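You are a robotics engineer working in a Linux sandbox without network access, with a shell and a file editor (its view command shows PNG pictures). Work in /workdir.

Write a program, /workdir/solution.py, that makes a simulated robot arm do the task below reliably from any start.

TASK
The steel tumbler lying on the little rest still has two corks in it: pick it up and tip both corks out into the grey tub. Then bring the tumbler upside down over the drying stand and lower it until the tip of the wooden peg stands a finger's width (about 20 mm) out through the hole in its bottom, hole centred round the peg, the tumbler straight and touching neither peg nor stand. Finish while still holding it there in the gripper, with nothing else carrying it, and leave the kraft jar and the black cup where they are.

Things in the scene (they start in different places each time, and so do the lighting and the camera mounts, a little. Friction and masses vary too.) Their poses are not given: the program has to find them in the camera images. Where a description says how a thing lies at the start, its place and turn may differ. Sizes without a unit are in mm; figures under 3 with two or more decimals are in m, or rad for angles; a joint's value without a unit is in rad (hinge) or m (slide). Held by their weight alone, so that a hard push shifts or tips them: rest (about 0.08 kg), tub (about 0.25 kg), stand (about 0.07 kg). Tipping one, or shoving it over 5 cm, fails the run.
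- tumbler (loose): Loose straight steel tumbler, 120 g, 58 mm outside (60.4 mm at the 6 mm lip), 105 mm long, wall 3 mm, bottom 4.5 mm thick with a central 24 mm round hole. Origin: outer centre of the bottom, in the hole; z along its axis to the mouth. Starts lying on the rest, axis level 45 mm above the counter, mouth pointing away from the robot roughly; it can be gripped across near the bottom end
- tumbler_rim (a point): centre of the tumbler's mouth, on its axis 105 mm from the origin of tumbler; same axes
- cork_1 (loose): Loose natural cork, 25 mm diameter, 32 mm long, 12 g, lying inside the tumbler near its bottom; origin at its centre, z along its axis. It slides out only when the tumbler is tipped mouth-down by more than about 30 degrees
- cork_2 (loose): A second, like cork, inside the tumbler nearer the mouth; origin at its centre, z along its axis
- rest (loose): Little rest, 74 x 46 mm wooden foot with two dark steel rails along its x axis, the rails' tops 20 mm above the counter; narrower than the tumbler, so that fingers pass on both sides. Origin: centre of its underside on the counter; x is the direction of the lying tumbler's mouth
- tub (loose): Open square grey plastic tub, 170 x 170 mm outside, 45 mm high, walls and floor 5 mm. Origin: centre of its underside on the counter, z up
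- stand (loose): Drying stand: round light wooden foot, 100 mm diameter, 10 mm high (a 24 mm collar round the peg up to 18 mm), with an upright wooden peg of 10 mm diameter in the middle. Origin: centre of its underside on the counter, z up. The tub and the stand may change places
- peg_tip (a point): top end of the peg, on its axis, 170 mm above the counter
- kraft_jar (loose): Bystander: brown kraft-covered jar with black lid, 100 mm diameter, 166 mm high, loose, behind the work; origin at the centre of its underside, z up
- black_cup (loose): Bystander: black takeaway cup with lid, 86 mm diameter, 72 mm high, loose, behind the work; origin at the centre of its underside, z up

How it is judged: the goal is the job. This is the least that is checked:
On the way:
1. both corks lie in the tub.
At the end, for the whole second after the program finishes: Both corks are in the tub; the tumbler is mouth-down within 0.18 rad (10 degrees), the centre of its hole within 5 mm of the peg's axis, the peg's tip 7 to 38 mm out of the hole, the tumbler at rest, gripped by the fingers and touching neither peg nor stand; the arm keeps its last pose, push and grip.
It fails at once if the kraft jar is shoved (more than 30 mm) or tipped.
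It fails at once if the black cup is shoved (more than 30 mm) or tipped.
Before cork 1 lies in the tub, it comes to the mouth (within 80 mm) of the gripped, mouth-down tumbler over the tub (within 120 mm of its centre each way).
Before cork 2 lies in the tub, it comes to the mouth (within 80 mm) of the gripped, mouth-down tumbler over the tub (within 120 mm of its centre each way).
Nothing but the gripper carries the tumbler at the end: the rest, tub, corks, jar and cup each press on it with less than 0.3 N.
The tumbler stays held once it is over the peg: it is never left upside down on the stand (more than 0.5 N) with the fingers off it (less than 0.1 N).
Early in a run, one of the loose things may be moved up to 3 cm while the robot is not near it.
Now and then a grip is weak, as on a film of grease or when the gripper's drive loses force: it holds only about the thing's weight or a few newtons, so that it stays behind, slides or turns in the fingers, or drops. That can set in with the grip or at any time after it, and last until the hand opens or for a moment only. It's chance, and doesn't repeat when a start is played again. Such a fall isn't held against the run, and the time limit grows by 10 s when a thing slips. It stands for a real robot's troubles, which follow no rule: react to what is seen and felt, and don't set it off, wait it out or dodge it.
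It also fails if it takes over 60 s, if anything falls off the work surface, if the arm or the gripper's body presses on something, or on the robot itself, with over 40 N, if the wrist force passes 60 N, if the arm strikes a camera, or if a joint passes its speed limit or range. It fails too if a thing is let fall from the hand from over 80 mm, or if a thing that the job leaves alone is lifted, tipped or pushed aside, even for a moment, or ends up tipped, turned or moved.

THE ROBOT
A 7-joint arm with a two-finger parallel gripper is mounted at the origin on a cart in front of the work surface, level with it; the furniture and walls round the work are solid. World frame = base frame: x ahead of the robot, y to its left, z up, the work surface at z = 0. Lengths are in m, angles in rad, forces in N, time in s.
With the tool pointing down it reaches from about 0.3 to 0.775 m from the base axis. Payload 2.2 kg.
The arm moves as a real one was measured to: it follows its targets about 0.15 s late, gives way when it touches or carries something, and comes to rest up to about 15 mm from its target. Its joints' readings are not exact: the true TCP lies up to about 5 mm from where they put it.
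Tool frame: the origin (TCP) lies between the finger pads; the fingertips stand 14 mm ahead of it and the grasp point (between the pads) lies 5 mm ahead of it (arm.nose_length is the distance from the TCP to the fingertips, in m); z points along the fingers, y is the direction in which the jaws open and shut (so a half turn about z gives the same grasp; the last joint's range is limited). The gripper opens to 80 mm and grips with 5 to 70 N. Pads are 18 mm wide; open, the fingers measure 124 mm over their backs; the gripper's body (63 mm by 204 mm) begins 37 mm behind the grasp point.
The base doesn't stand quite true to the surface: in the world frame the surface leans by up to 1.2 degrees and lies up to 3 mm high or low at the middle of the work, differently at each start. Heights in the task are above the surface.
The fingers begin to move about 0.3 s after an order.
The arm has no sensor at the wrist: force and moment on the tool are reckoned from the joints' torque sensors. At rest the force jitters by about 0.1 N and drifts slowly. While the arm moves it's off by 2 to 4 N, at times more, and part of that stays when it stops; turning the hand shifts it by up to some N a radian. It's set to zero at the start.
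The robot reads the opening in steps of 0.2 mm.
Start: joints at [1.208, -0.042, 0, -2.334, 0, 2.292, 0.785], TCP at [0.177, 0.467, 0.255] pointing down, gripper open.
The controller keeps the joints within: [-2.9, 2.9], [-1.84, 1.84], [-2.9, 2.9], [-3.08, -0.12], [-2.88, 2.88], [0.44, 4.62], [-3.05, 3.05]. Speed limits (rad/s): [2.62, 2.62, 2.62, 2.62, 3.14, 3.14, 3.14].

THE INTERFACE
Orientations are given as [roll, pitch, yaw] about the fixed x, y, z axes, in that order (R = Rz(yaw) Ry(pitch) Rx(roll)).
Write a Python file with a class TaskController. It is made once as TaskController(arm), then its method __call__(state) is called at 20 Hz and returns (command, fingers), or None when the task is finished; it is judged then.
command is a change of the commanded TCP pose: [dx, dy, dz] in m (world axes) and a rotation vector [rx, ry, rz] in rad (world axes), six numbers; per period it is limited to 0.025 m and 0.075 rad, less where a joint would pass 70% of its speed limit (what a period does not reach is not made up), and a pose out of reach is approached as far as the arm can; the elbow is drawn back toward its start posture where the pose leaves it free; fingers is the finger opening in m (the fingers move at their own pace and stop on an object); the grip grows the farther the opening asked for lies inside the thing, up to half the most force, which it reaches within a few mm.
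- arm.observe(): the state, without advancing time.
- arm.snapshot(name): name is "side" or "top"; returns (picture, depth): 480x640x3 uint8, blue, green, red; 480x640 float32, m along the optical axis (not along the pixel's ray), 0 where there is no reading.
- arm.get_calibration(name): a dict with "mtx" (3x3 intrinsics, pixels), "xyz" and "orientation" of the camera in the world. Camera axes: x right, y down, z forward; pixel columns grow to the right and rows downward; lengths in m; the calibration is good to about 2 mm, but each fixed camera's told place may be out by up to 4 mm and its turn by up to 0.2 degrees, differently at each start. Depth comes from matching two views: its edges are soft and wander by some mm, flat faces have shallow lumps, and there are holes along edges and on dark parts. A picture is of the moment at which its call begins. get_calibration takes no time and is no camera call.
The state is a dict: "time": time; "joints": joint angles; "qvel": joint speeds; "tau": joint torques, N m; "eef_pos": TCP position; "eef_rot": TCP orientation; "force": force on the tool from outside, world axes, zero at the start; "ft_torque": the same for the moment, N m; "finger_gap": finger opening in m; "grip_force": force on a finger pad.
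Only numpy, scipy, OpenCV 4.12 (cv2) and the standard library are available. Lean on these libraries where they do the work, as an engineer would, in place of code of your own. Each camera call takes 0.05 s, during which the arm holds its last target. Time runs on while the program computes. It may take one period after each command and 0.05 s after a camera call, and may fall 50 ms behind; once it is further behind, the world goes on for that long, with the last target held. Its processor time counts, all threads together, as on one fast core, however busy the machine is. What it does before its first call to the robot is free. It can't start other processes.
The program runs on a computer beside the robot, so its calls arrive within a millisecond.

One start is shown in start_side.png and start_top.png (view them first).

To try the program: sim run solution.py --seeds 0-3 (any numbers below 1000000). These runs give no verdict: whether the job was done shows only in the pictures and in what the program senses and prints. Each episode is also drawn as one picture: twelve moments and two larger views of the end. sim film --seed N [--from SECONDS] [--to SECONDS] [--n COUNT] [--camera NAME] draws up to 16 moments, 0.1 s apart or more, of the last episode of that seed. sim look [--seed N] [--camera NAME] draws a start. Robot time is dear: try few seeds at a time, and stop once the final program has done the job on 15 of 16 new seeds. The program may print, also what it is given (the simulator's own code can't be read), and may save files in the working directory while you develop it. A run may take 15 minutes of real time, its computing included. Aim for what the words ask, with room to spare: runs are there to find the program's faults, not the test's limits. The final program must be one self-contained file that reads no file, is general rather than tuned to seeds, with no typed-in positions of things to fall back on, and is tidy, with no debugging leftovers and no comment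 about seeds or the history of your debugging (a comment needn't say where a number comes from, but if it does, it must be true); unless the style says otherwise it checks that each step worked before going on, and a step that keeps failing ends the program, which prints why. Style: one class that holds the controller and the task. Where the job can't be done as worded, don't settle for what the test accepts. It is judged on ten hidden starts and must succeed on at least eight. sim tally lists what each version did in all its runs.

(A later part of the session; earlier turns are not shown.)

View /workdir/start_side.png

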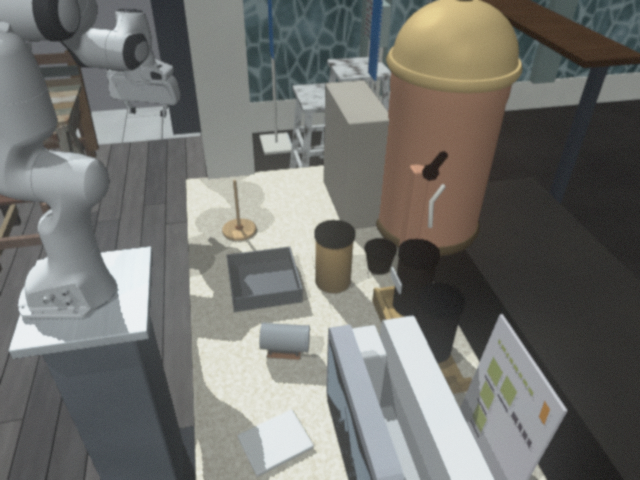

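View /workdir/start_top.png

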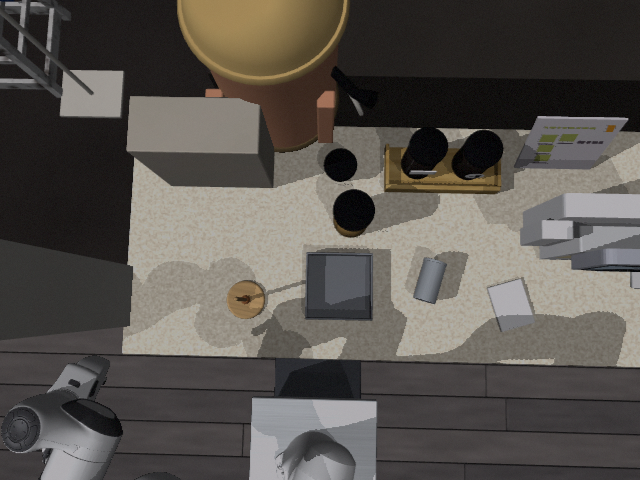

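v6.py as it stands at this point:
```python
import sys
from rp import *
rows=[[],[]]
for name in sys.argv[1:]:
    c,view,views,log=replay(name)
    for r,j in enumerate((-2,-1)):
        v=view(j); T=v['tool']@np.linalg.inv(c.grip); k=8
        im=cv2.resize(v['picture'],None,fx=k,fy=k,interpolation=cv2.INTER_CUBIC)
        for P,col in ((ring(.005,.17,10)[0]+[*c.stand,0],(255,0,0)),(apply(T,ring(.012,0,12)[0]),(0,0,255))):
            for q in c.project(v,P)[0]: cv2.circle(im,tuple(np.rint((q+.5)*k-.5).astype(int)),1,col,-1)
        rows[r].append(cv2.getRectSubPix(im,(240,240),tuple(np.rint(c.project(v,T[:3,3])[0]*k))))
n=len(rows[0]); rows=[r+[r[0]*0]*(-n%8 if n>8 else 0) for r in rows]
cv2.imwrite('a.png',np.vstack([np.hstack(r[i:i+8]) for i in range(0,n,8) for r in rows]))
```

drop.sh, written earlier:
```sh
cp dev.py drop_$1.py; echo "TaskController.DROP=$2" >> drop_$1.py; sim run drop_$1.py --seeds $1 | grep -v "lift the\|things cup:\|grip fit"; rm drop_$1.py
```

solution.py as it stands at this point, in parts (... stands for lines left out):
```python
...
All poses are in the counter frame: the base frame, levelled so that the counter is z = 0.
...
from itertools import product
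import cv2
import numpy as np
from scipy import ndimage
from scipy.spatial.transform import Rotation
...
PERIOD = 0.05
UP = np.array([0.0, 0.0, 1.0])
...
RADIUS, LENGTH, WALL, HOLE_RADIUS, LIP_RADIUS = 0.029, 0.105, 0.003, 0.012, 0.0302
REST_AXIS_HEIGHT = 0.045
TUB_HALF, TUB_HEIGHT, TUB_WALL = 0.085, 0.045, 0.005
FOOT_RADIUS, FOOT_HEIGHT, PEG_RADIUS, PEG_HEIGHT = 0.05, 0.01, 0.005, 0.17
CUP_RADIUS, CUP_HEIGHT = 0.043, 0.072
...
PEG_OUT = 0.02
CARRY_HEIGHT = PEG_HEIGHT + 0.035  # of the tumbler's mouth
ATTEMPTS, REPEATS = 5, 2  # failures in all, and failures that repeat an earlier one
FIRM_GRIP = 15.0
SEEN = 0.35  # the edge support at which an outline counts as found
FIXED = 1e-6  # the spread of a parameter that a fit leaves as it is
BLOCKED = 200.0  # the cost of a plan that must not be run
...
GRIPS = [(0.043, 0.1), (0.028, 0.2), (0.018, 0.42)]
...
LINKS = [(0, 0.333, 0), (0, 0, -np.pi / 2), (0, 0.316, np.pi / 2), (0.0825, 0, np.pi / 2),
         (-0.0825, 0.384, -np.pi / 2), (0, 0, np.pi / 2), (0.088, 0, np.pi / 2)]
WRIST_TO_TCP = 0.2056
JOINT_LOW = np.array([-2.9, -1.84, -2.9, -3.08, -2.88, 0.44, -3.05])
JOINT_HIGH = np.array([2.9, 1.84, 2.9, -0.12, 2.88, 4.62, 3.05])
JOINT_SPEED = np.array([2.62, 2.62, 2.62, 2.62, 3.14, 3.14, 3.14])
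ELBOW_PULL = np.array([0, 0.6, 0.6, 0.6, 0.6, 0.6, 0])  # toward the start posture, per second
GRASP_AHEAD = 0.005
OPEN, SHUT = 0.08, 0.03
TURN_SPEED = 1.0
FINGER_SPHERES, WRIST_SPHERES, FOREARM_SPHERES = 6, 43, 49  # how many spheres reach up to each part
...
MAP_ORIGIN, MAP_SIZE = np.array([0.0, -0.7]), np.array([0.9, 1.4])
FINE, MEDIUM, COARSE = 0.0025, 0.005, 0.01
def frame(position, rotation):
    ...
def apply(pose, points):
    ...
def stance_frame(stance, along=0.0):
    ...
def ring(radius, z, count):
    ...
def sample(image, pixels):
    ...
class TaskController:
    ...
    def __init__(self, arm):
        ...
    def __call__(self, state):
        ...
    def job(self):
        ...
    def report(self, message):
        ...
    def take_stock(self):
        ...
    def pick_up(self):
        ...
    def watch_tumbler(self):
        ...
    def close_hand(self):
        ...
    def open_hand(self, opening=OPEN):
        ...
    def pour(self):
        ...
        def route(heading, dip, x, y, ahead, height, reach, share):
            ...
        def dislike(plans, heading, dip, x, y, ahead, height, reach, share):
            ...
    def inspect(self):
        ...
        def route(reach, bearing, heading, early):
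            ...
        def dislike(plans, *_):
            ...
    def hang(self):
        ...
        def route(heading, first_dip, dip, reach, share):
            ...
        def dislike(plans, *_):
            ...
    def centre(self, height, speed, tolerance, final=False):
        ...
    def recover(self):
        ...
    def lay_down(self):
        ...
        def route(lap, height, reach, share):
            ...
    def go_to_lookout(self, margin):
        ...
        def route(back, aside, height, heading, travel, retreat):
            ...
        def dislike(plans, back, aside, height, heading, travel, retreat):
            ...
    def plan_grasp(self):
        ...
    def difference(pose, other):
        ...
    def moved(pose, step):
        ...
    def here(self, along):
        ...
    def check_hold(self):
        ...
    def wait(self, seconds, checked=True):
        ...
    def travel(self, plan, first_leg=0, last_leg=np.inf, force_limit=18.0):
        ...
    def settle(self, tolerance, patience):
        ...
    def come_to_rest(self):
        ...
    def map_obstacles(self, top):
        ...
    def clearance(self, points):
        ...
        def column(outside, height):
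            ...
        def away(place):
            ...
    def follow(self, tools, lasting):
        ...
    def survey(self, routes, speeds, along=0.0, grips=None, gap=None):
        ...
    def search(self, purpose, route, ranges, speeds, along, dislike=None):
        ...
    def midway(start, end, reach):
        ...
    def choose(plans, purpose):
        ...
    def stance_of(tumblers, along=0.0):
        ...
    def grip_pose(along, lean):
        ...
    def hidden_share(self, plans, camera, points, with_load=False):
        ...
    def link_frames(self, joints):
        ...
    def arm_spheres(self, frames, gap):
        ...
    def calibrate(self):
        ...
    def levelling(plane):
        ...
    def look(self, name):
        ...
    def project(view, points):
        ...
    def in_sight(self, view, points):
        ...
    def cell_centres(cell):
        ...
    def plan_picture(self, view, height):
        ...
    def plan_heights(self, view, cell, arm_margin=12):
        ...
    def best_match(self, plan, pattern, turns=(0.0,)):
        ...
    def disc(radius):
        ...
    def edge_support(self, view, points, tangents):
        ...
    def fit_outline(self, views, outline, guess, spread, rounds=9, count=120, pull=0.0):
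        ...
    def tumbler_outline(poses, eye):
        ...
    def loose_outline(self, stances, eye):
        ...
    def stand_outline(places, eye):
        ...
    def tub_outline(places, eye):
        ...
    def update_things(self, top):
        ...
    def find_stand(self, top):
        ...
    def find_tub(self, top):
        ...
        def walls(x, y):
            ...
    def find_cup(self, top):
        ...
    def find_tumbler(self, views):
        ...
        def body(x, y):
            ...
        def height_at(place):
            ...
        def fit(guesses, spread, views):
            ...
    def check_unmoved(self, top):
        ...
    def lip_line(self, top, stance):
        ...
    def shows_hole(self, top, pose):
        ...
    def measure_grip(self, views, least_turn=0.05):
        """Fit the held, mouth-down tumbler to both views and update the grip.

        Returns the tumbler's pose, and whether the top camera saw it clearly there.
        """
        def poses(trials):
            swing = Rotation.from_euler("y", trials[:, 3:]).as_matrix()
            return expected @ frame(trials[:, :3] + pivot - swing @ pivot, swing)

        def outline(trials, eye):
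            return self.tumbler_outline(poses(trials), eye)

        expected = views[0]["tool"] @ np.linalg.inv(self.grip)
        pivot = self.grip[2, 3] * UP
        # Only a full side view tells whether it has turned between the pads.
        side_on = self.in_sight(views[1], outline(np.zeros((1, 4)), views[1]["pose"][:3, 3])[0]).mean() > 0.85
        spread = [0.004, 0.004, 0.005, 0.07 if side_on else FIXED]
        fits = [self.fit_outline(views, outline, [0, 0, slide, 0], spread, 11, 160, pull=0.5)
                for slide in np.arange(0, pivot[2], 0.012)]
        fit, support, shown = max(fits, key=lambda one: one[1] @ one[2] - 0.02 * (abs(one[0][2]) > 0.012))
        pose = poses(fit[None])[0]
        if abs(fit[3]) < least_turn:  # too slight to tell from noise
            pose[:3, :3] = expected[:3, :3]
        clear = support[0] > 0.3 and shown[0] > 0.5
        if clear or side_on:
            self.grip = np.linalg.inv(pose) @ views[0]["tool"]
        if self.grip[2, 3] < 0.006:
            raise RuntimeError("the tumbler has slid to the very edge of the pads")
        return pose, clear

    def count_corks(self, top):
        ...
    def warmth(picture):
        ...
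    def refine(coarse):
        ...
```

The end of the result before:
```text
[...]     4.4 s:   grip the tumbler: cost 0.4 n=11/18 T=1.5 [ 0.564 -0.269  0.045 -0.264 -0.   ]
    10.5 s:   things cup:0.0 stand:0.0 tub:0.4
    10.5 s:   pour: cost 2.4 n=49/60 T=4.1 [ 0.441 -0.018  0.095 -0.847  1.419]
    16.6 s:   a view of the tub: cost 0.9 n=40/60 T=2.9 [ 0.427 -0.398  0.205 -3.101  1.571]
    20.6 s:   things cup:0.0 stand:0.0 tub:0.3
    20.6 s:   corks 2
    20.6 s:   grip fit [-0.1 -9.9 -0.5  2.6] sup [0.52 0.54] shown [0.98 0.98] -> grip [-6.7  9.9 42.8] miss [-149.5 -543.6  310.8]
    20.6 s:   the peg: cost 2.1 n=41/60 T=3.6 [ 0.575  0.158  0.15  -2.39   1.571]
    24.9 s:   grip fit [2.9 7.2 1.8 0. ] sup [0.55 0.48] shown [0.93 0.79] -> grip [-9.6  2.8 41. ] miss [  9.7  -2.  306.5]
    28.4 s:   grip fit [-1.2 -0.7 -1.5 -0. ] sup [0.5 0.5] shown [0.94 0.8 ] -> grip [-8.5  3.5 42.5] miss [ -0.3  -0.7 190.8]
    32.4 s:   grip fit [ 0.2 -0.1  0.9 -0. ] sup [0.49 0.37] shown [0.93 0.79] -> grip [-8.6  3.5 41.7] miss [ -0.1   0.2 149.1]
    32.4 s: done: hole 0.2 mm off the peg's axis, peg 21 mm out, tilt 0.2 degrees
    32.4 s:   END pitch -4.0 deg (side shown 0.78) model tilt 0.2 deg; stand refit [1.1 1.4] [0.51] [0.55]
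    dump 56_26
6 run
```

```bash
cd /workdir; sed -i 's/\[0\]).mean() > 0.85$/[0]).mean() > 0.9/' solution.py; grep -n "side_on =" solution.py; awk 'length>120' solution.py; python3 v6.py 54_24 55_18 53_33 47_26 56_26; sed -n 400,690p solution.py
```

View /workdir/a.png

```text
1039:        side_on = self.in_sight(views[1], outline(np.zeros((1, 4)), views[1]["pose"][:3, 3])[0]).mean() > 0.9
            patch = np.vstack([ring(r * (0.05 + margin), 0.05, 14)[0] for r in (0.5, 1)]) + [*self.tumbler[:2], 0]
            distance = np.linalg.norm(plans["stances"][:, -1, :3] - self.tumbler[:3], axis=1)
            return 20 * self.hidden_share(plans, "top", patch) + 12 * distance - 0.5 * np.cos(heading - self.tumbler[3])

        start = self.here(LENGTH / 2)
        bearing, reach = np.arctan2(*self.tumbler[1::-1]), np.linalg.norm(self.tumbler[:2])
        swing = min(0.25 + 4 * margin, 1.2)
        ranges = [(0.05, 0.2), (-swing, swing), (0.125, 0.28), (start[3] - 4.0, start[3] + 4.0),
                  (0.13, 0.28), (0, 0.06)]
        yield from self.travel(self.search("a lookout", route, ranges, [0.15, 0.35, 0.25], LENGTH / 2, dislike))

    def plan_grasp(self):
        """The finger opening and the plan of the best way to grip the tumbler as it is."""
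        standing = self.tumbler[4] > 1.3
        if self.tumbler[4] < -1.3:
            raise RuntimeError("the tumbler stands mouth-up, and no grip could turn it over from there")
        headings = np.arange(-np.pi, np.pi, np.pi / 8) if standing else [self.tumbler[3]]
        routes, grips, extra = [], [], []
        for rank, flipped in product(range(len(GRIPS)), (False, True)):
            grip = self.grip_pose(*GRIPS[rank]) @ np.diag([-1, -1, 1, 1] if flipped else [1, 1, 1, 1])
            start = self.stance_of(self.goal @ np.linalg.inv(grip), LENGTH / 2)
            for heading, lap, height in product(headings, (-2 * np.pi, 0, 2 * np.pi), (0.11, 0.25)):
                stance = np.r_[self.tumbler[:3], heading + lap, self.tumbler[4]]
                if abs(stance[3] - start[3]) > (3.2 if standing else 4.7) or standing and height < 0.2:
                    continue
                back = np.r_[-(stance_frame(stance) @ grip)[:3, 2], 0, 0]
                ready = stance + 0.06 * back
                routes.append([[*start[:2], max(start[2], height), *start[3:]],
                               [*ready[:2], max(ready[2], height), *ready[3:]], stance + 0.045 * back, stance])
                grips.append(grip)
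                extra.append(2.0 * rank + flipped)
        options = []
        for opening, penalty in ((OPEN, 0.0), (0.072, 3.0)):
            plans = self.survey(routes, [0.2, 0.25, 0.15, 0.06], LENGTH / 2, np.array(grips), opening)
            plans["cost"] += np.array(extra) + penalty
            options.append((plans["cost"].min(), opening, plans))
            if plans["cost"].min() < 3.0:
                break
        _, opening, plans = min(options, key=lambda option: option[0])
        return opening, self.choose(plans, "grip the tumbler")

    # ------------------------------------------------------------------ motion

    @staticmethod
    def difference(pose, other):
        """Shift and rotation vector that take other to pose."""
        turn = Rotation.from_matrix(pose[:3, :3] @ other[:3, :3].T).as_rotvec()
        return np.r_[pose[:3, 3] - other[:3, 3], turn]

    @staticmethod
    def moved(pose, step):
        return frame(pose[:3, 3] + step[:3], Rotation.from_rotvec(step[3:]).as_matrix() @ pose[:3, :3])

    def here(self, along):
        """The stance that the present goal gives a tumbler in the hand."""
        return self.stance_of(self.goal @ np.linalg.inv(self.grip), along)

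    def check_hold(self):
        if self.held_gap is not None and self.state["finger_gap"] < self.held_gap - 0.004:
            raise RuntimeError("the tumbler has slipped out of the fingers")

    def wait(self, seconds, checked=True):
        for _ in range(round(seconds / PERIOD)):
            yield
            if checked:
                self.check_hold()

    def travel(self, plan, first_leg=0, last_leg=np.inf, force_limit=18.0):
        """Run some legs of a plan with rounded corners, feeling for knocks and slips."""
        steps = np.flatnonzero((plan["legs"] >= first_leg) & (plan["legs"] <= last_leg))
        times = np.r_[0, np.cumsum(plan["lasting"][steps] + 1e-6)]
        ticks = np.arange(-0.25, times[-1] + 0.35, PERIOD)
        stances = np.array([np.interp(ticks, times, column)
                            for column in plan["stances"][steps[0]:steps[-1] + 2].T]).T
        stances = ndimage.gaussian_filter1d(stances, 2.5, axis=0, mode="nearest", radius=5)
        calm = self.state["force"]
        for self.goal in stance_frame(stances, plan["along"]) @ plan["grip"]:
            yield from self.wait(PERIOD)
            if np.linalg.norm(self.state["force"] - calm) > force_limit:
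                raise RuntimeError("the hand has run into something")

    def settle(self, tolerance, patience):
        """Wait until the tool has stayed at its goal for a moment."""
        steady = 0
        for _ in range(round(patience / PERIOD)):
            error = self.difference(self.goal, self.tool)
            steady = (steady + 1) * (np.linalg.norm(error[:3]) < tolerance and np.linalg.norm(error[3:]) < 0.02)
            if steady > 3:
                return
            yield from self.wait(PERIOD)

    def come_to_rest(self):
        """Let the elbow finish its drift, then stop correcting so that the arm stands still."""
        for _ in range(8):
            before = self.state["joints"]
            yield from self.wait(0.25)
            if np.max(abs(self.state["joints"] - before)) < 0.008:
                break
        self.trimming = False
        yield from self.wait(0.4)

    # ------------------------------------------------------------------ planning

    def map_obstacles(self, top):
        """Update the distance field of everything tall that has no model of its own."""
        heights = self.plan_heights(top, COARSE)
        places = self.cell_centres(COARSE)
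        for place, radius, height in ((self.stand, 0.055, 0.2), (self.tub, 0.125, 0.06), (self.cup, 0.055, 0.09),
                                      (self.tumbler, 0.08, 0.14)):
            if place is not None:
                heights[(np.linalg.norm(places - place[:2], axis=-1) < radius) & (heights < height)] = 0
        if self.held_gap is not None:
            heights[np.linalg.norm(places - self.tumbler[:2], axis=-1) < 0.08] = np.nan
        self.heights = np.where(np.isnan(heights), self.heights, heights)
        tall = np.minimum(self.heights, ndimage.rank_filter(self.heights, -3, 3))  # without lone spikes
        tall = ndimage.grey_closing(np.where(tall > 0.025, tall, 0), 3)
        free = (np.arange(60) + 0.5) * COARSE > tall[..., None]
        self.distances = ndimage.distance_transform_edt(free, sampling=COARSE).astype(np.float32) - COARSE / 2

    def clearance(self, points):
        """Distance from points to the nearest thing other than the tumbler and the arm."""
        def column(outside, height):
            return np.hypot(np.maximum(outside, 0), np.maximum(z - height, 0)) + np.minimum(
                np.maximum(outside, z - height), 0)

        def away(place):
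            return np.hypot(x - place[0], y - place[1])

        x, y, z = np.moveaxis(points, -1, 0)
        cells = np.array([x - MAP_ORIGIN[0], y - MAP_ORIGIN[1], z]) / COARSE - 0.5
        c, s = np.cos(self.tub[2]), np.sin(self.tub[2])
        u, v = x - self.tub[0], y - self.tub[1]
        square = np.maximum(abs(c * u + s * v), abs(c * v - s * u))
        gaps = [z, ndimage.map_coordinates(self.distances, cells, order=1, mode="nearest"),
                column(abs(square - TUB_HALF + TUB_WALL / 2) - TUB_WALL / 2, TUB_HEIGHT),
                column(away(self.stand) - PEG_RADIUS, PEG_HEIGHT)]
        if self.cup is not None:
            gaps.append(column(away(self.cup) - CUP_RADIUS, CUP_HEIGHT))
        return np.min(gaps, axis=0)

    def follow(self, tools, lasting):
        """Joint paths, link frames and misses that the arm's tracking of tool paths (m, k, 4, 4) gives."""
        joints = np.tile(self.state["joints"], (len(tools), 1))
        links = self.link_frames(joints)
        paths, frames, misses = [], [], []
        for target, seconds in zip(np.swapaxes(tools, 0, 1), np.c_[np.zeros(len(tools)), lasting].T):
            tool, axes = links[:, 7], links[:, :7, :3, 2]
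            lever = tool[:, None, :3, 3] - links[:, :7, :3, 3]
            jacobian = np.swapaxes(np.concatenate([np.cross(axes, lever), axes], axis=2), 1, 2)
            turn = Rotation.from_matrix(target[:, :3, :3] @ np.swapaxes(tool[:, :3, :3], 1, 2)).as_rotvec()
            error = np.c_[target[:, :3, 3] - tool[:, :3, 3], turn][..., None]
            pull = (seconds[:, None] * ELBOW_PULL * (self.posture - joints))[..., None]
            gram = jacobian @ np.swapaxes(jacobian, 1, 2) + 1e-4 * np.eye(6)
            step = pull + np.swapaxes(jacobian, 1, 2) @ np.linalg.solve(gram, error - jacobian @ pull)
            joints = np.clip(joints + np.clip(step[..., 0], -0.4, 0.4), JOINT_LOW, JOINT_HIGH)
            links = self.link_frames(joints)
            paths.append(joints)
            frames.append(links)
            misses.append(np.linalg.norm(links[:, 7, :3, 3] - target[:, :3, 3], axis=1))
        return np.stack(paths, axis=1), np.stack(frames, axis=1), np.stack(misses, axis=1)

    def survey(self, routes, speeds, along=0.0, grips=None, gap=None):
        """Try out routes (m, n, 5) of stances on the arm model, from the present goal onward.

        Each plan's cost grows with its time and with nearness to things and to the joints' ends.
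        """
        routes = np.array(routes, float)
        grips = np.broadcast_to(self.grip if grips is None else grips, (len(routes), 4, 4))
        keys = np.concatenate([self.stance_of(self.goal @ np.linalg.inv(grips), along)[:, None], routes], axis=1)
        dense, legs = [keys[:, :1]], []
        for leg in range(routes.shape[1]):
            start, end = keys[:, leg, None], keys[:, leg + 1, None]
            count = int(np.max(abs(end - start) / [0.018, 0.018, 0.018, 0.1, 0.1])) + 1
            share = np.linspace(0, 1, count + 1)[1:, None]
            part = start + share * (end - start)
            reach = [np.linalg.norm(p[..., :2], axis=-1, keepdims=True) for p in (start, end, part)]
            part[..., :2] *= (reach[0] + share * (reach[1] - reach[0])) / reach[2]  # swing round the base
            dense.append(part)
            legs += [leg] * count
        stances = np.concatenate(dense + [keys[:, -1:]] * 4, axis=1)  # the elbow drifts on at the end
        tumblers = stance_frame(stances, along)
        tools = tumblers @ grips[:, None]
        strides = np.diff(stances, axis=1)[:, :len(legs)]
        lasting = np.maximum(np.linalg.norm(strides[..., :3], axis=2) / np.array(speeds)[legs],
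                             np.linalg.norm(strides[..., 3:], axis=2) / TURN_SPEED)
        joints, links, misses = self.follow(tools, np.pad(lasting, ((0, 0), (0, 4)), constant_values=0.5))
        lasting = np.maximum(lasting, np.max(abs(np.diff(joints, axis=1)) / JOINT_SPEED, axis=2)[:, :-4] / 0.45)

        centres, radii = self.arm_spheres(links.reshape(-1, 8, 4, 4), gap or self.state["finger_gap"])
        centres = centres.reshape(*misses.shape, -1, 3)
        gaps = self.clearance(centres[:, :, :FOREARM_SPHERES]) - radii[:FOREARM_SPHERES]
        own_base = (np.hypot(centres[..., 0], centres[..., 1]) - radii - 0.12)[..., :WRIST_SPHERES]
        body = np.minimum(gaps[..., FINGER_SPHERES:].min(axis=2), own_base.min(axis=2))
        tips = gaps[..., :FINGER_SPHERES].min(axis=2)
        if self.held_gap is not None:
            wall = np.vstack([ring(RADIUS, z, 10)[0] for z in np.linspace(0, LENGTH, 4)])
            tips = np.minimum(tips, self.clearance(apply(tumblers, wall)).min(axis=2))
        # A route is not blamed for the tight place it starts from.
        leaving = (1 - np.linalg.norm(tools[..., :3, 3] - tools[:, :1, :3, 3], axis=2) / 0.08).clip(0)
        body, tips = (part + np.maximum(0.02 - part[:, :1], 0) * leaving for part in (body, tips))
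        room = np.minimum(body, tips).min(axis=1)
        # Fingers and tumbler are meant to come close to things, but only slowly.
        slow = np.pad(np.array(speeds)[legs] <= 0.1, (1, 4), mode="edge")
        cramped = np.maximum(0.035 - np.minimum(body, tips + 0.015 * slow).min(axis=1), 0)
        slack = np.minimum(joints - JOINT_LOW, JOINT_HIGH - joints)
        slack[..., 5] -= 0.25  # a tightly folded wrist brings the hand against the forearm
        slack = slack[:, 3:].min(axis=(1, 2))
        bent_back = np.maximum(joints[..., 5].max(axis=1) - 3.2, 0)  # a dead end for later moves
        cost = (0.3 * lasting.sum(axis=1) + 4 * (cramped / 0.02) ** 2 + 10 * bent_back
                + 4 * (np.maximum(0.35 - slack, 0) / 0.25) ** 2)
        miss = misses.max(axis=1)
        cost += BLOCKED * ((room < 0.001) | (slack < 0.04) | (miss > 0.015)) + 500 * np.maximum(miss - 0.008, 0)
        return {"cost": cost, "stances": stances, "tumblers": tumblers, "legs": np.array(legs), "along": along,
                "lasting": lasting, "grips": grips, "centres": centres[:, -5], "radii": radii}

    def search(self, purpose, route, ranges, speeds, along, dislike=None):
        """The best plan for route(*parameters), by random trials that are bred from the best."""
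        low, high = np.array(ranges).T
        trials = self.random.uniform(low, high, (150, len(low)))
        for generation in range(7):
            plans = self.survey([route(*trial) for trial in trials], speeds, along)
            if dislike:
                plans["cost"] += dislike(plans, *trials.T)
            if generation >= 2 and plans["cost"].min() < 1.5 * generation:
                break
            parents = trials[np.argsort(plans["cost"])[:8]]
            scatter = np.minimum(0.22 * (high - low), 0.3) * self.random.standard_normal((5, *parents.shape))
            fresh = self.random.uniform(low, high, (12 if generation < 2 else 60, len(low)))
            trials = np.vstack([parents, *np.clip(parents + scatter, low, high), fresh])
        return self.choose(plans, purpose)

    @staticmethod
    def midway(start, end, reach):
        """The place at the given distance from the base that lies in bearing between two others."""
        middle = (start[:2] + end[:2]) / 2
        return reach * middle / np.linalg.norm(middle)

    @staticmethod
    def choose(plans, purpose):
        """The cheapest of the surveyed plans."""
        best = plans["cost"].argmin()
        if plans["cost"][best] > BLOCKED / 2:
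            raise RuntimeError(f"no free way to {purpose}")
        return {"stances": plans["stances"][best], "lasting": plans["lasting"][best], "legs": plans["legs"],
                "grip": plans["grips"][best].copy(), "along": plans["along"]}

    @staticmethod
    def stance_of(tumblers, along=0.0):
        """Stances of tumbler frames (..., 4, 4), whose y axes lie level."""
        heading = np.arctan2(-tumblers[..., 0, 1], tumblers[..., 1, 1])
        dip = np.arctan2(-tumblers[..., 2, 2], -tumblers[..., 2, 0])
        return np.concatenate([tumblers[..., :3, 3] + along * tumblers[..., :3, 2],
                               np.stack([heading, dip], axis=-1)], axis=-1)

    @staticmethod
    def grip_pose(along, lean):
        """The tool's pose in the tumbler's frame: across it, the fingers leaning to its mouth."""
        c, s = np.cos(lean), np.sin(lean)
        return frame(along * UP - (GRASP_AHEAD + 0.002) * np.array([c, 0, s]), [[-s, 0, c], [0, -1, 0], [c, 0, s]])

    def hidden_share(self, plans, camera, points, with_load=False):
        """For each plan, the share of the points that the arm hides from a camera at its end."""
        centres, radii = plans["centres"][:, FINGER_SPHERES:], plans["radii"][FINGER_SPHERES:]
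        if with_load:
            load = apply(plans["tumblers"][:, -1], np.outer([0, LENGTH / 2, LENGTH], UP))
            centres, radii = np.concatenate([centres, load], axis=1), np.r_[radii, [0.045] * 3]
        rays = self.cameras[camera]["pose"][:3, 3] - points
        rays = (rays / np.linalg.norm(rays, axis=-1, keepdims=True))[..., None, :]
        offsets = centres[:, None] - points[..., None, :]
        ahead = np.sum(offsets * rays, axis=-1, keepdims=True).clip(0)
        return np.any(np.linalg.norm(offsets - ahead * rays, axis=-1) < radii, axis=2).mean(axis=1)

    # ------------------------------------------------------------------ arm model

    def link_frames(self, joints):
        """Frames (m, 8, 4, 4) of the seven links and the tool for joint angles (m, 7)."""
        turns = np.tile(np.eye(4), joints.shape + (1, 1))
        turns[..., 0, 0] = turns[..., 1, 1] = np.cos(joints)
        turns[..., 1, 0] = np.sin(joints)
        turns[..., 0, 1] = -turns[..., 1, 0]
        steps = self.link_steps @ turns
        frames = [self.base]
        for i in range(7):
            frames.append(frames[-1] @ steps[:, i])
        return np.stack(frames[1:] + [frames[-1] @ self.tool_step], axis=1)

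    def arm_spheres(self, frames, gap):
        """Centres (m, n, 3) and radii of spheres that cover the arm, the hand's first."""
        hand = [(0, side * (gap / 2 + back), z, r) for side in (-1, 1)
                for back, z, r in ((0.005, 0.005, 0.01), (0.008, -0.009, 0.011), (0.011, -0.023, 0.012))]
        hand += [(x, y, z, 0.019) for x in (-0.014, 0.014) for z in (-0.049, -0.08)
```

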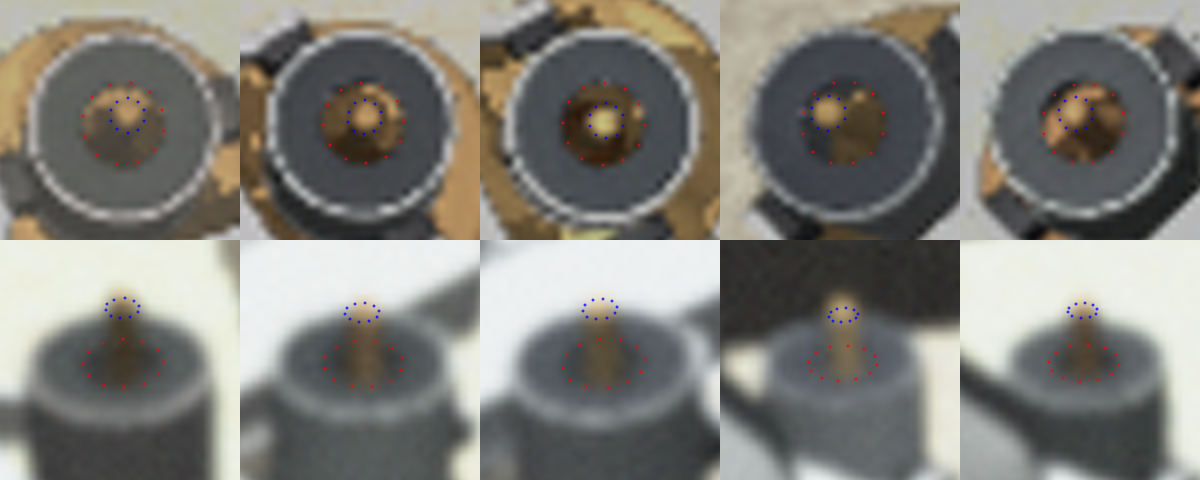

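```bash
cd /workdir; sed -i 's/the tumbler stands mouth-up, and no grip could turn it over from there/the tumbler stands mouth-up, and this program has no grip for that/' solution.py; md5sum solution.py; sim run solution.py --seeds 2000-2007
```

```text
951ddec98c69ea42cc2fe0f541efb1f5  solution.py
seed 2000: ran (33.8 s, 4.3 s of it while the program computed)
  peaks (forces smoothed over 0.04 s; joint_speed as a share of its limit): {'wrist_N': 2.53, 'joint_speed': 0.54}
  printed:
    32.3 s: done: hole 1.0 mm off the peg's axis, peg 20 mm out, tilt 0.2 degrees
seed 2001: ran (36.53 s, 4.83 s of it while the program computed)
  peaks (forces smoothed over 0.04 s; joint_speed as a share of its limit): {'wrist_N': 2.49, 'joint_speed': 0.49}
  printed:
    34.8 s: done: hole 0.3 mm off the peg's axis, peg 20 mm out, tilt 0.0 degrees
seed 2002: ran (35.58 s, 4.28 s of it while the program computed)
  peaks (forces smoothed over 0.04 s; joint_speed as a share of its limit): {'wrist_N': 2.92, 'joint_speed': 0.5}
  printed:
    33.9 s: done: hole 0.4 mm off the peg's axis, peg 20 mm out, tilt 0.1 degrees
seed 2003: ran (35.51 s, 4.26 s of it while the program computed)
  peaks (forces smoothed over 0.04 s; joint_speed as a share of its limit): {'wrist_N': 3.13, 'joint_speed': 0.56}
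  printed:
    33.8 s: done: hole 0.4 mm off the peg's axis, peg 20 mm out, tilt 0.0 degrees
seed 2004: ran (35.36 s, 4.36 s of it while the program computed)
  peaks (forces smoothed over 0.04 s; joint_speed as a share of its limit): {'wrist_N': 2.8, 'joint_speed': 0.43}
  printed:
    33.7 s: done: hole 0.3 mm off the peg's axis, peg 20 mm out, tilt 0.0 degrees
seed 2005: ran (37.22 s, 4.57 s of it while the program computed)
  peaks (forces smoothed over 0.04 s; joint_speed as a share of its limit): {'wrist_N': 2.79, 'joint_speed': 0.53}
  printed:
    35.5 s: done: hole 0.7 mm off the peg's axis, peg 20 mm out, tilt 0.0 degrees
seed 2006: ran (33.84 s, 4.39 s of it while the program computed)
  peaks (forces smoothed over 0.04 s; joint_speed as a share of its limit): {'wrist_N': 2.94, 'joint_speed': 0.49}
  printed:
    32.1 s: done: hole 0.4 mm off the peg's axis, peg 19 mm out, tilt 0.0 degrees
seed 2007: ran (34.48 s, 4.08 s of it while the program computed)
  peaks (forces smoothed over 0.04 s; joint_speed as a share of its limit): {'wrist_N': 2.96, 'joint_speed': 0.45}
  printed:
    32.8 s: done: hole 0.3 mm off the peg's axis, peg 20 mm out, tilt 0.0 degrees
seed 2000 drawn, picture: /workdir/pics/film_55_2000.png
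seed 2001 drawn, picture: /workdir/pics/film_55_2001.png
seed 2002 drawn, picture: /workdir/pics/film_55_2002.png
seed 2003 drawn, picture: /workdir/pics/film_55_2003.png
seed 2004 drawn, picture: /workdir/pics/film_55_2004.png
seed 2005 drawn, picture: /workdir/pics/film_55_2005.png
seed 2006 drawn, picture: /workdir/pics/film_55_2006.png
seed 2007 drawn, picture: /workdir/pics/film_55_2007.png
8 run
```

```bash
cd /workdir; sim run solution.py --seeds 2008-2015 | grep -v drawn; cat > v7.py <<'E'
import cv2,glob,numpy as np
for name,seeds in (('a.png',range(2000,2008)),('b.png',range(2008,2016))):
    T=[]
    for s in seeds:
        im=cv2.imread(sorted(glob.glob('pics/film_*_%d.png'%s))[-1])
        t=np.hstack([cv2.resize(im[40:170,85:235],(225,195)),cv2.resize(im[805:1065,770:1070],(225,195))])
        top=cv2.resize(im[790:1030,100:480],(450,284),interpolation=cv2.INTER_CUBIC); cv2.putText(top,str(s),(5,20),0,.7,(0,255,255),2)
        T.append(np.vstack([top,t]))
    cv2.imwrite(name,np.vstack([np.hstack(T[:4]),np.hstack(T[4:])]))
E
python3 v7.py
```

View /workdir/a.png

View /workdir/b.png

```text
seed 2008: ran (36.88 s, 4.47 s of it while the program computed)
  peaks (forces smoothed over 0.04 s; joint_speed as a share of its limit): {'wrist_N': 3.01, 'joint_speed': 0.5}
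  printed:
    35.2 s: done: hole 1.0 mm off the peg's axis, peg 20 mm out, tilt 0.1 degrees
seed 2009: ran (33.5 s, 4.8 s of it while the program computed)
  peaks (forces smoothed over 0.04 s; joint_speed as a share of its limit): {'wrist_N': 3.29, 'joint_speed': 0.41}
  printed:
    31.8 s: done: hole 0.9 mm off the peg's axis, peg 20 mm out, tilt 0.2 degrees
seed 2010: ran (36.1 s, 4.2 s of it while the program computed)
  peaks (forces smoothed over 0.04 s; joint_speed as a share of its limit): {'wrist_N': 2.72, 'joint_speed': 0.42}
  printed:
    34.4 s: done: hole 0.9 mm off the peg's axis, peg 20 mm out, tilt 0.0 degrees
seed 2011: ran (33.97 s, 4.02 s of it while the program computed)
  peaks (forces smoothed over 0.04 s; joint_speed as a share of its limit): {'wrist_N': 2.8, 'joint_speed': 0.47}
  printed:
    32.2 s: done: hole 0.5 mm off the peg's axis, peg 20 mm out, tilt 0.0 degrees
seed 2012: ran (35.47 s, 4.57 s of it while the program computed)
  peaks (forces smoothed over 0.04 s; joint_speed as a share of its limit): {'wrist_N': 3.15, 'joint_speed': 0.42}
  printed:
    33.8 s: done: hole 1.0 mm off the peg's axis, peg 17 mm out, tilt 0.0 degrees
seed 2013: ran (34.63 s, 4.42 s of it while the program computed)
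  peaks (forces smoothed over 0.04 s; joint_speed as a share of its limit): {'wrist_N': 3.07, 'joint_speed': 0.51}
  printed:
    32.9 s: done: hole 0.2 mm off the peg's axis, peg 20 mm out, tilt 0.4 degrees
seed 2014: ran (33.72 s, 4.82 s of it while the program computed)
  peaks (forces smoothed over 0.04 s; joint_speed as a share of its limit): {'wrist_N': 2.93, 'joint_speed': 0.52}
  printed:
    32.0 s: done: hole 0.9 mm off the peg's axis, peg 21 mm out, tilt 0.0 degrees
seed 2015: ran (35.77 s, 4.92 s of it while the program computed)
  peaks (forces smoothed over 0.04 s; joint_speed as a share of its limit): {'wrist_N': 2.85, 'joint_speed': 0.46}
  printed:
    34.0 s: done: hole 0.6 mm off the peg's axis, peg 21 mm out, tilt 0.0 degrees
8 run
```

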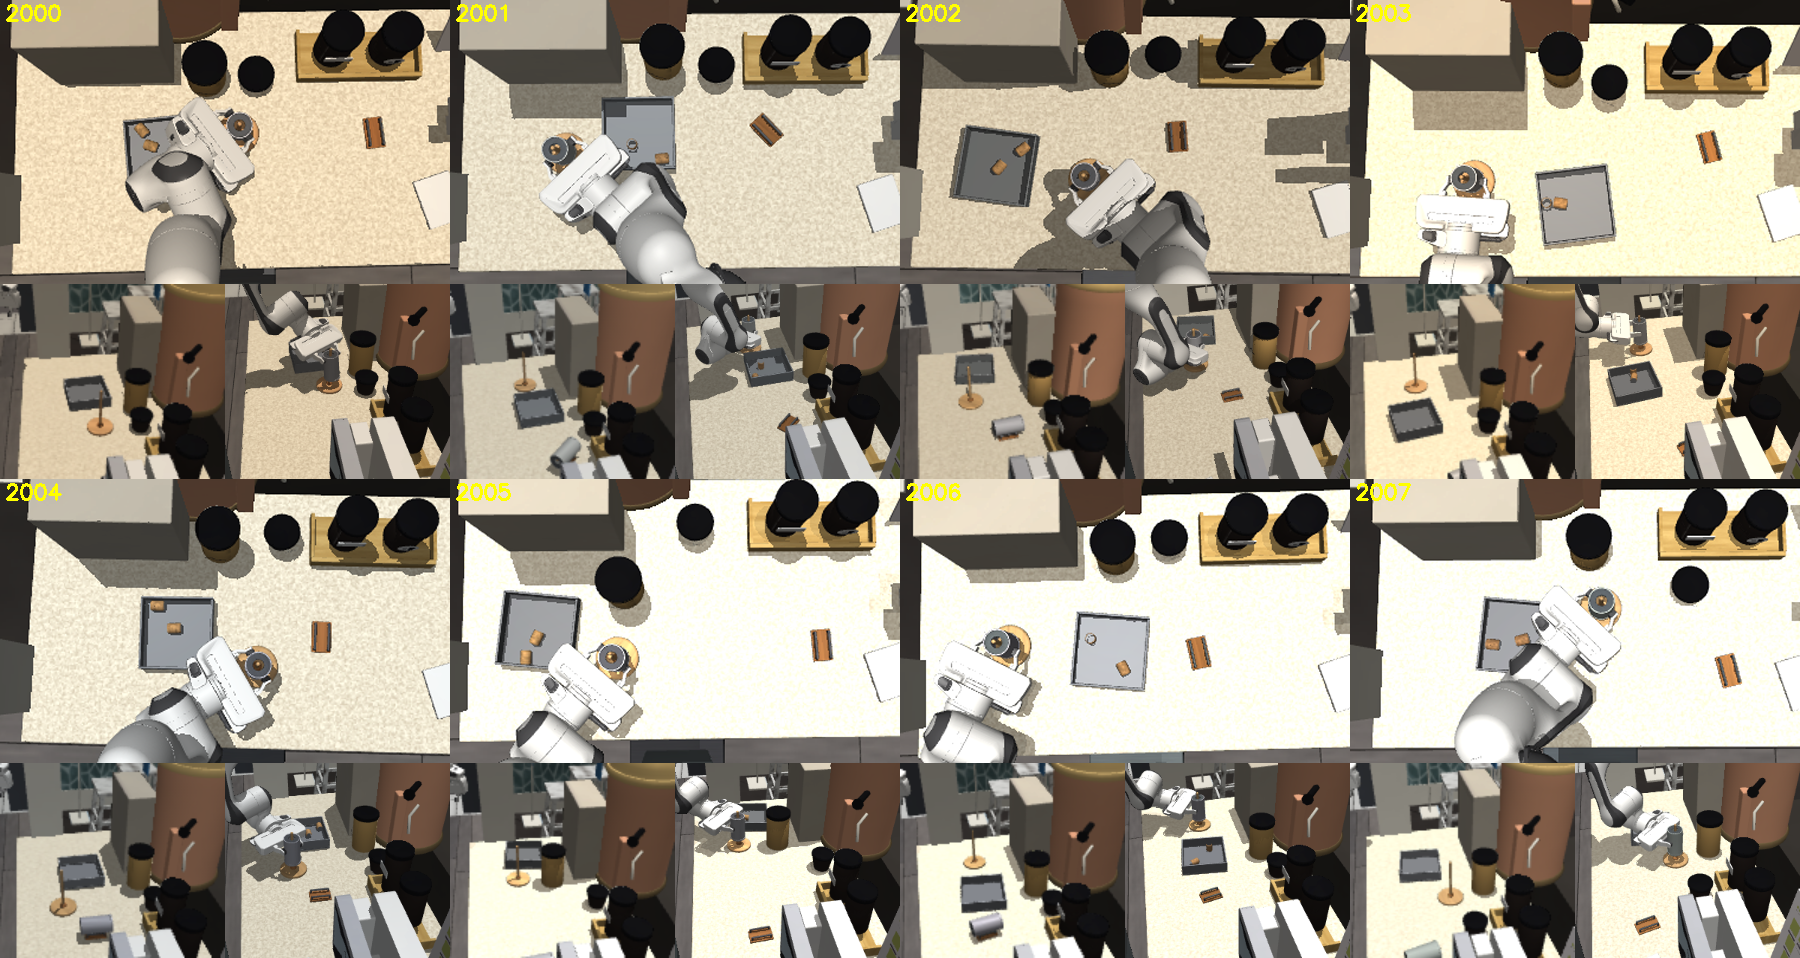

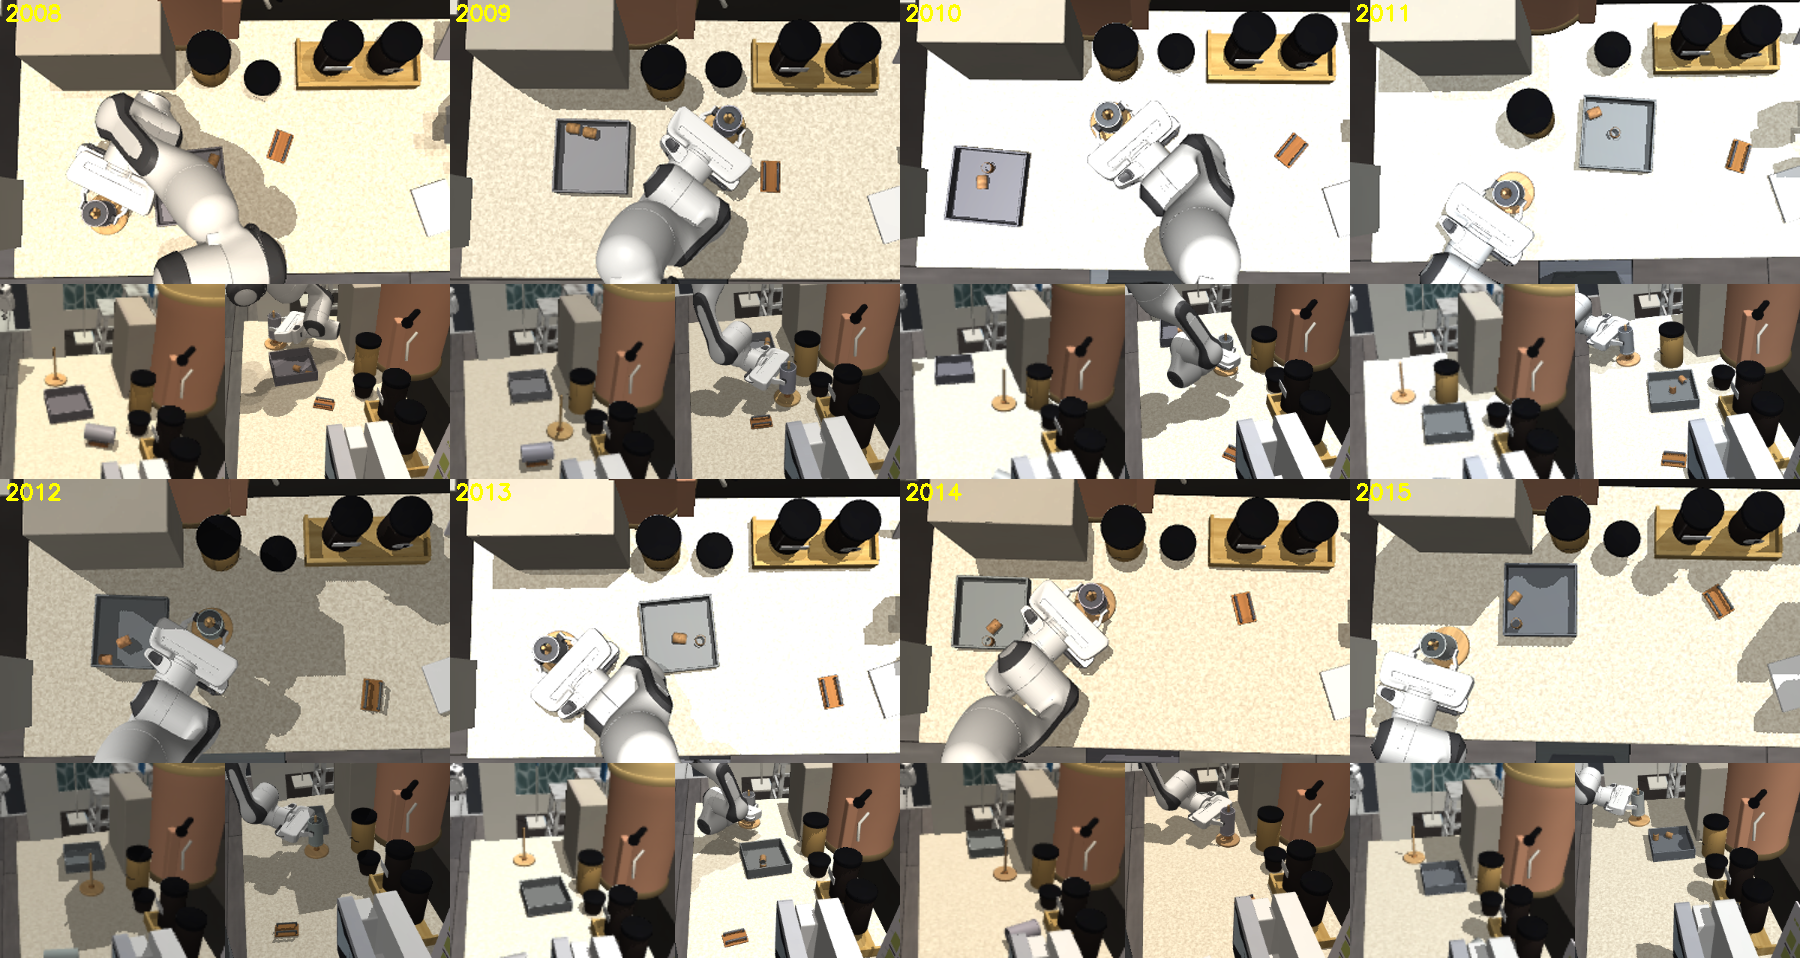

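```bash
cd /workdir; rm -rf d old __pycache__ t[0-9]*.py v[0-9].py cap.py lib.py rp.py kin.py ed.py dev.py devtail.py drop.sh a.png b.png; md5sum solution.py; grep -n "open(\|seed\|print(\|^class " solution.py; sim tally | tail -6; ls
```

```text
951ddec98c69ea42cc2fe0f541efb1f5  solution.py
88:class TaskController:
172:        print(f"{self.state['time']:.1f} s: {message}")
version 12, drop_13.py: 1 runs, on seeds 13; peak wrist force 3 N, highest fall 42 mm, largest shift of a thing to be left alone 1 mm
version 13, drop_14.py: 1 runs, on seeds 14; peak wrist force 11 N, highest fall 162 mm, largest shift of a thing to be left alone 10 mm
version 14, drop_13.py: 1 runs, on seeds 13; peak wrist force 3 N, highest fall 50 mm, largest shift of a thing to be left alone 3 mm
version 15, drop_14.py: 1 runs, on seeds 14; peak wrist force 3 N, highest fall 161 mm, largest shift of a thing to be left alone 5 mm
version 16, dev.py: 6 runs, on seeds 100-105; peak wrist force 4 N, highest fall 42 mm, largest shift of a thing to be left alone 13 mm
version 17, solution.py as it stands: 16 runs, on seeds 2000-2015; peak wrist force 3 N, highest fall 39 mm, largest shift of a thing to be left alone 8 mm
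pics
solution.py
start_side.png
start_top.png
```

```bash
cd /workdir; sim tally | cut -c1-190; for s in $(seq 2000 2015); do sim film --seed $s --from 0 --to 21 --n 2 --camera top; done > /tmp/f.txt; python3 - <<'E'
import cv2,numpy as np
T=[]
for l in open('/tmp/f.txt'):
    im=cv2.imread(l.split()[-1]); w=im.shape[1]//2; a,b=im[:,:w],im[:,w:]
    if not T: print(im.shape)
    d=cv2.absdiff(a,b)[90:330,150:500]; T.append(np.clip(d.astype(int)*3+a[90:330,150:500]//5,0,255).astype('u1'))
cv2.imwrite('/tmp/diff.png',np.vstack([np.hstack(T[i:i+4]) for i in range(0,16,4)]))
E
```

View /tmp/diff.png

```text
versions 1-5: 25 runs
version 6, dev.py: 4 runs, on seeds 2-5; peak wrist force 3 N, highest fall 36 mm, largest shift of a thing to be left alone 5 mm
version 7, dev.py: 4 runs, on seeds 4,6-8; peak wrist force 3 N, highest fall 31 mm, largest shift of a thing to be left alone 3 mm
version 8, drop_9.py: 1 runs, on seeds 9; peak wrist force 3 N, highest fall 28 mm, largest shift of a thing to be left alone 5 mm
version 9, drop_10.py: 1 runs, on seeds 10; peak wrist force 3 N, highest fall 768 mm, largest shift of a thing to be left alone 4 mm
version 10, drop_11.py: 1 runs, on seeds 11; peak wrist force 3 N, highest fall 154 mm, largest shift of a thing to be left alone 6 mm
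version 11, drop_12.py: 1 runs, on seeds 12; peak wrist force 3 N, highest fall 93 mm, largest shift of a thing to be left alone 5 mm
version 12, drop_13.py: 1 runs, on seeds 13; peak wrist force 3 N, highest fall 42 mm, largest shift of a thing to be left alone 1 mm
version 13, drop_14.py: 1 runs, on seeds 14; peak wrist force 11 N, highest fall 162 mm, largest shift of a thing to be left alone 10 mm
version 14, drop_13.py: 1 runs, on seeds 13; peak wrist force 3 N, highest fall 50 mm, largest shift of a thing to be left alone 3 mm
version 15, drop_14.py: 1 runs, on seeds 14; peak wrist force 3 N, highest fall 161 mm, largest shift of a thing to be left alone 5 mm
version 16, dev.py: 6 runs, on seeds 100-105; peak wrist force 4 N, highest fall 42 mm, largest shift of a thing to be left alone 13 mm
version 17, solution.py as it stands: 16 runs, on seeds 2000-2015; peak wrist force 3 N, highest fall 39 mm, largest shift of a thing to be left alone 8 mm
(450, 1200, 3)
```

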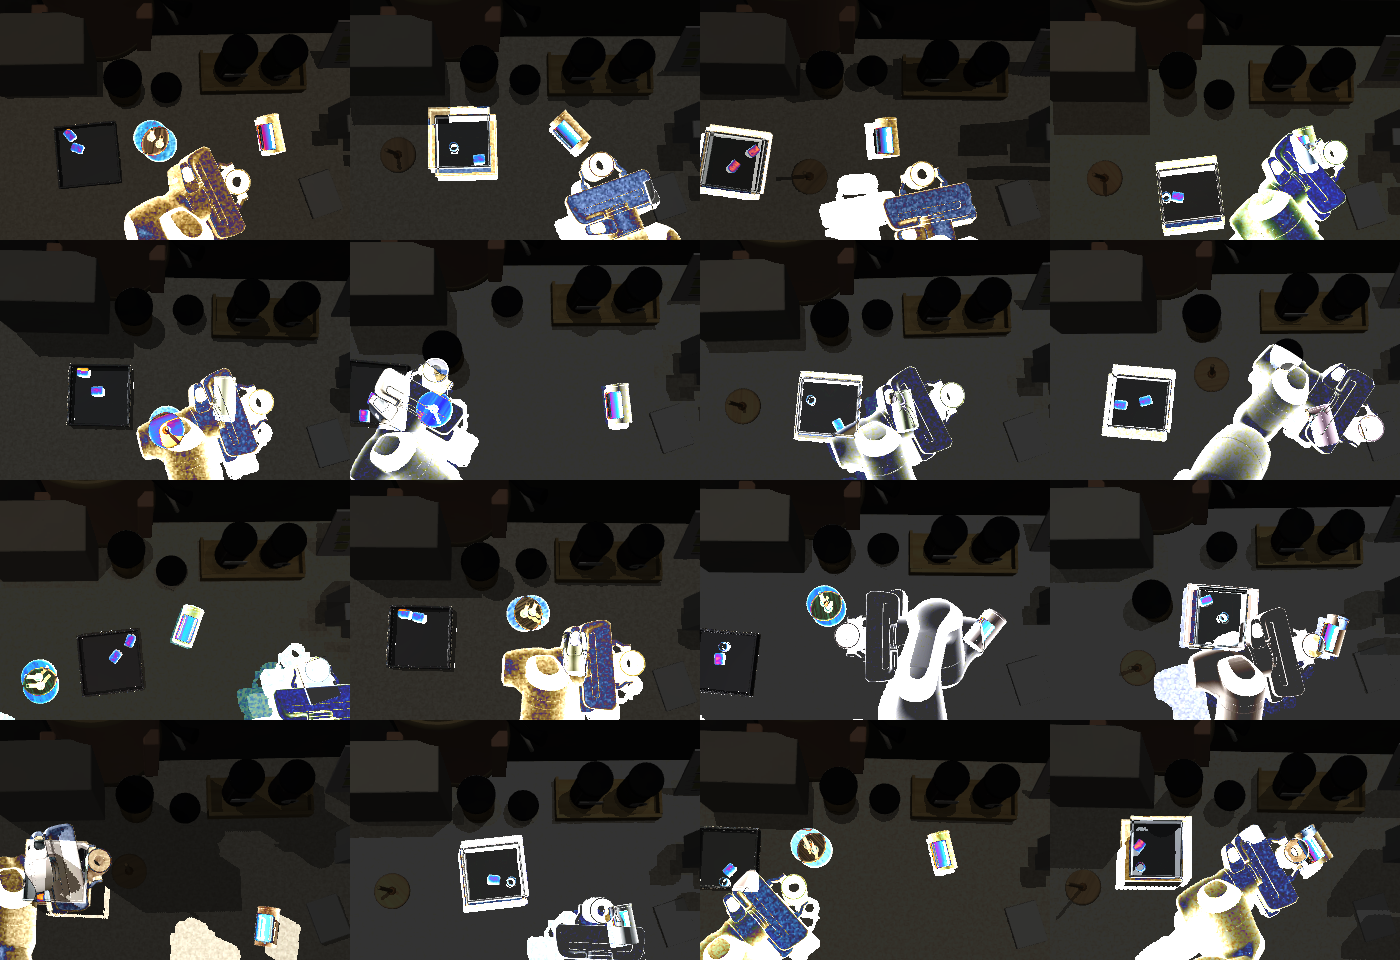

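```bash
cd /workdir; for s in $(seq 100 105); do sim film --seed $s --from 8 --to 11 --n 4 --camera side; sim film --seed $s --from 0 --to 16 --n 2 --camera top; done > /tmp/f.txt; python3 - <<'E'
import cv2,numpy as np
L=[l.split()[-1] for l in open('/tmp/f.txt')]; rows=[]
for k,(x,y) in enumerate([(.543,-.249),(.552,-.187),(.547,-.25),(.538,-.338),(.476,-.268),(.564,-.269)]):
    im=cv2.imread(L[2*k+1]); a,b=im[:,:600],im[:,600:]
    u,v=int(300-y*375+5),int(225-(x-.585)*375)
    c=[cv2.resize(i[v-40:v+40,u-40:u+40],(280,280),interpolation=cv2.INTER_CUBIC) for i in (a,b)]
    rows.append(np.vstack([c[0],c[1],c[0]//2+c[1]//2]))
cv2.imwrite('/tmp/diff.png',np.hstack(rows))
E
```

View /tmp/diff.png

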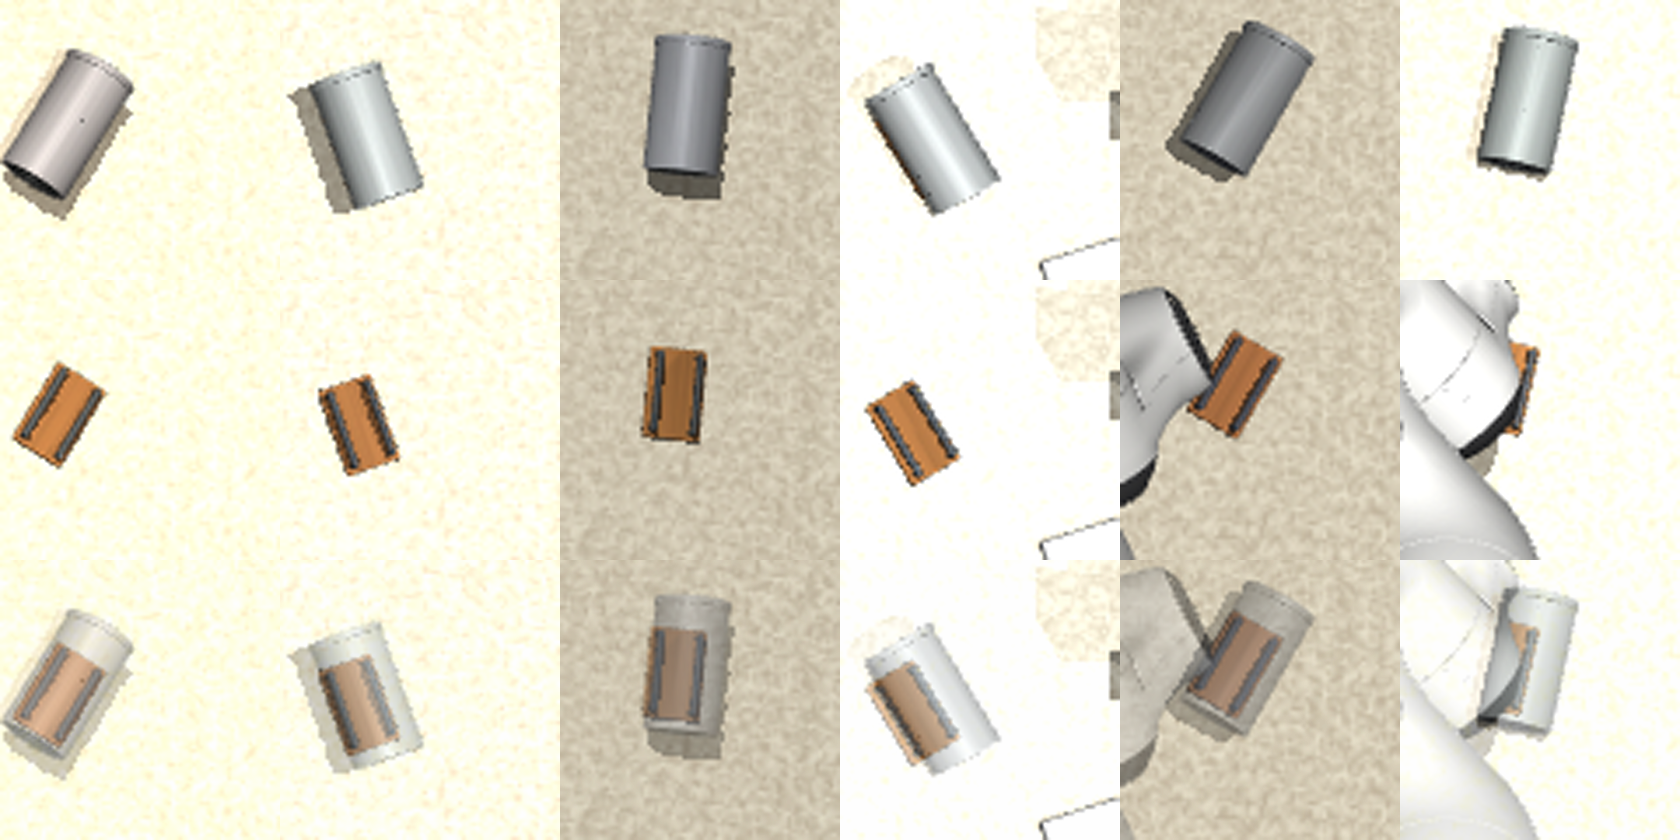

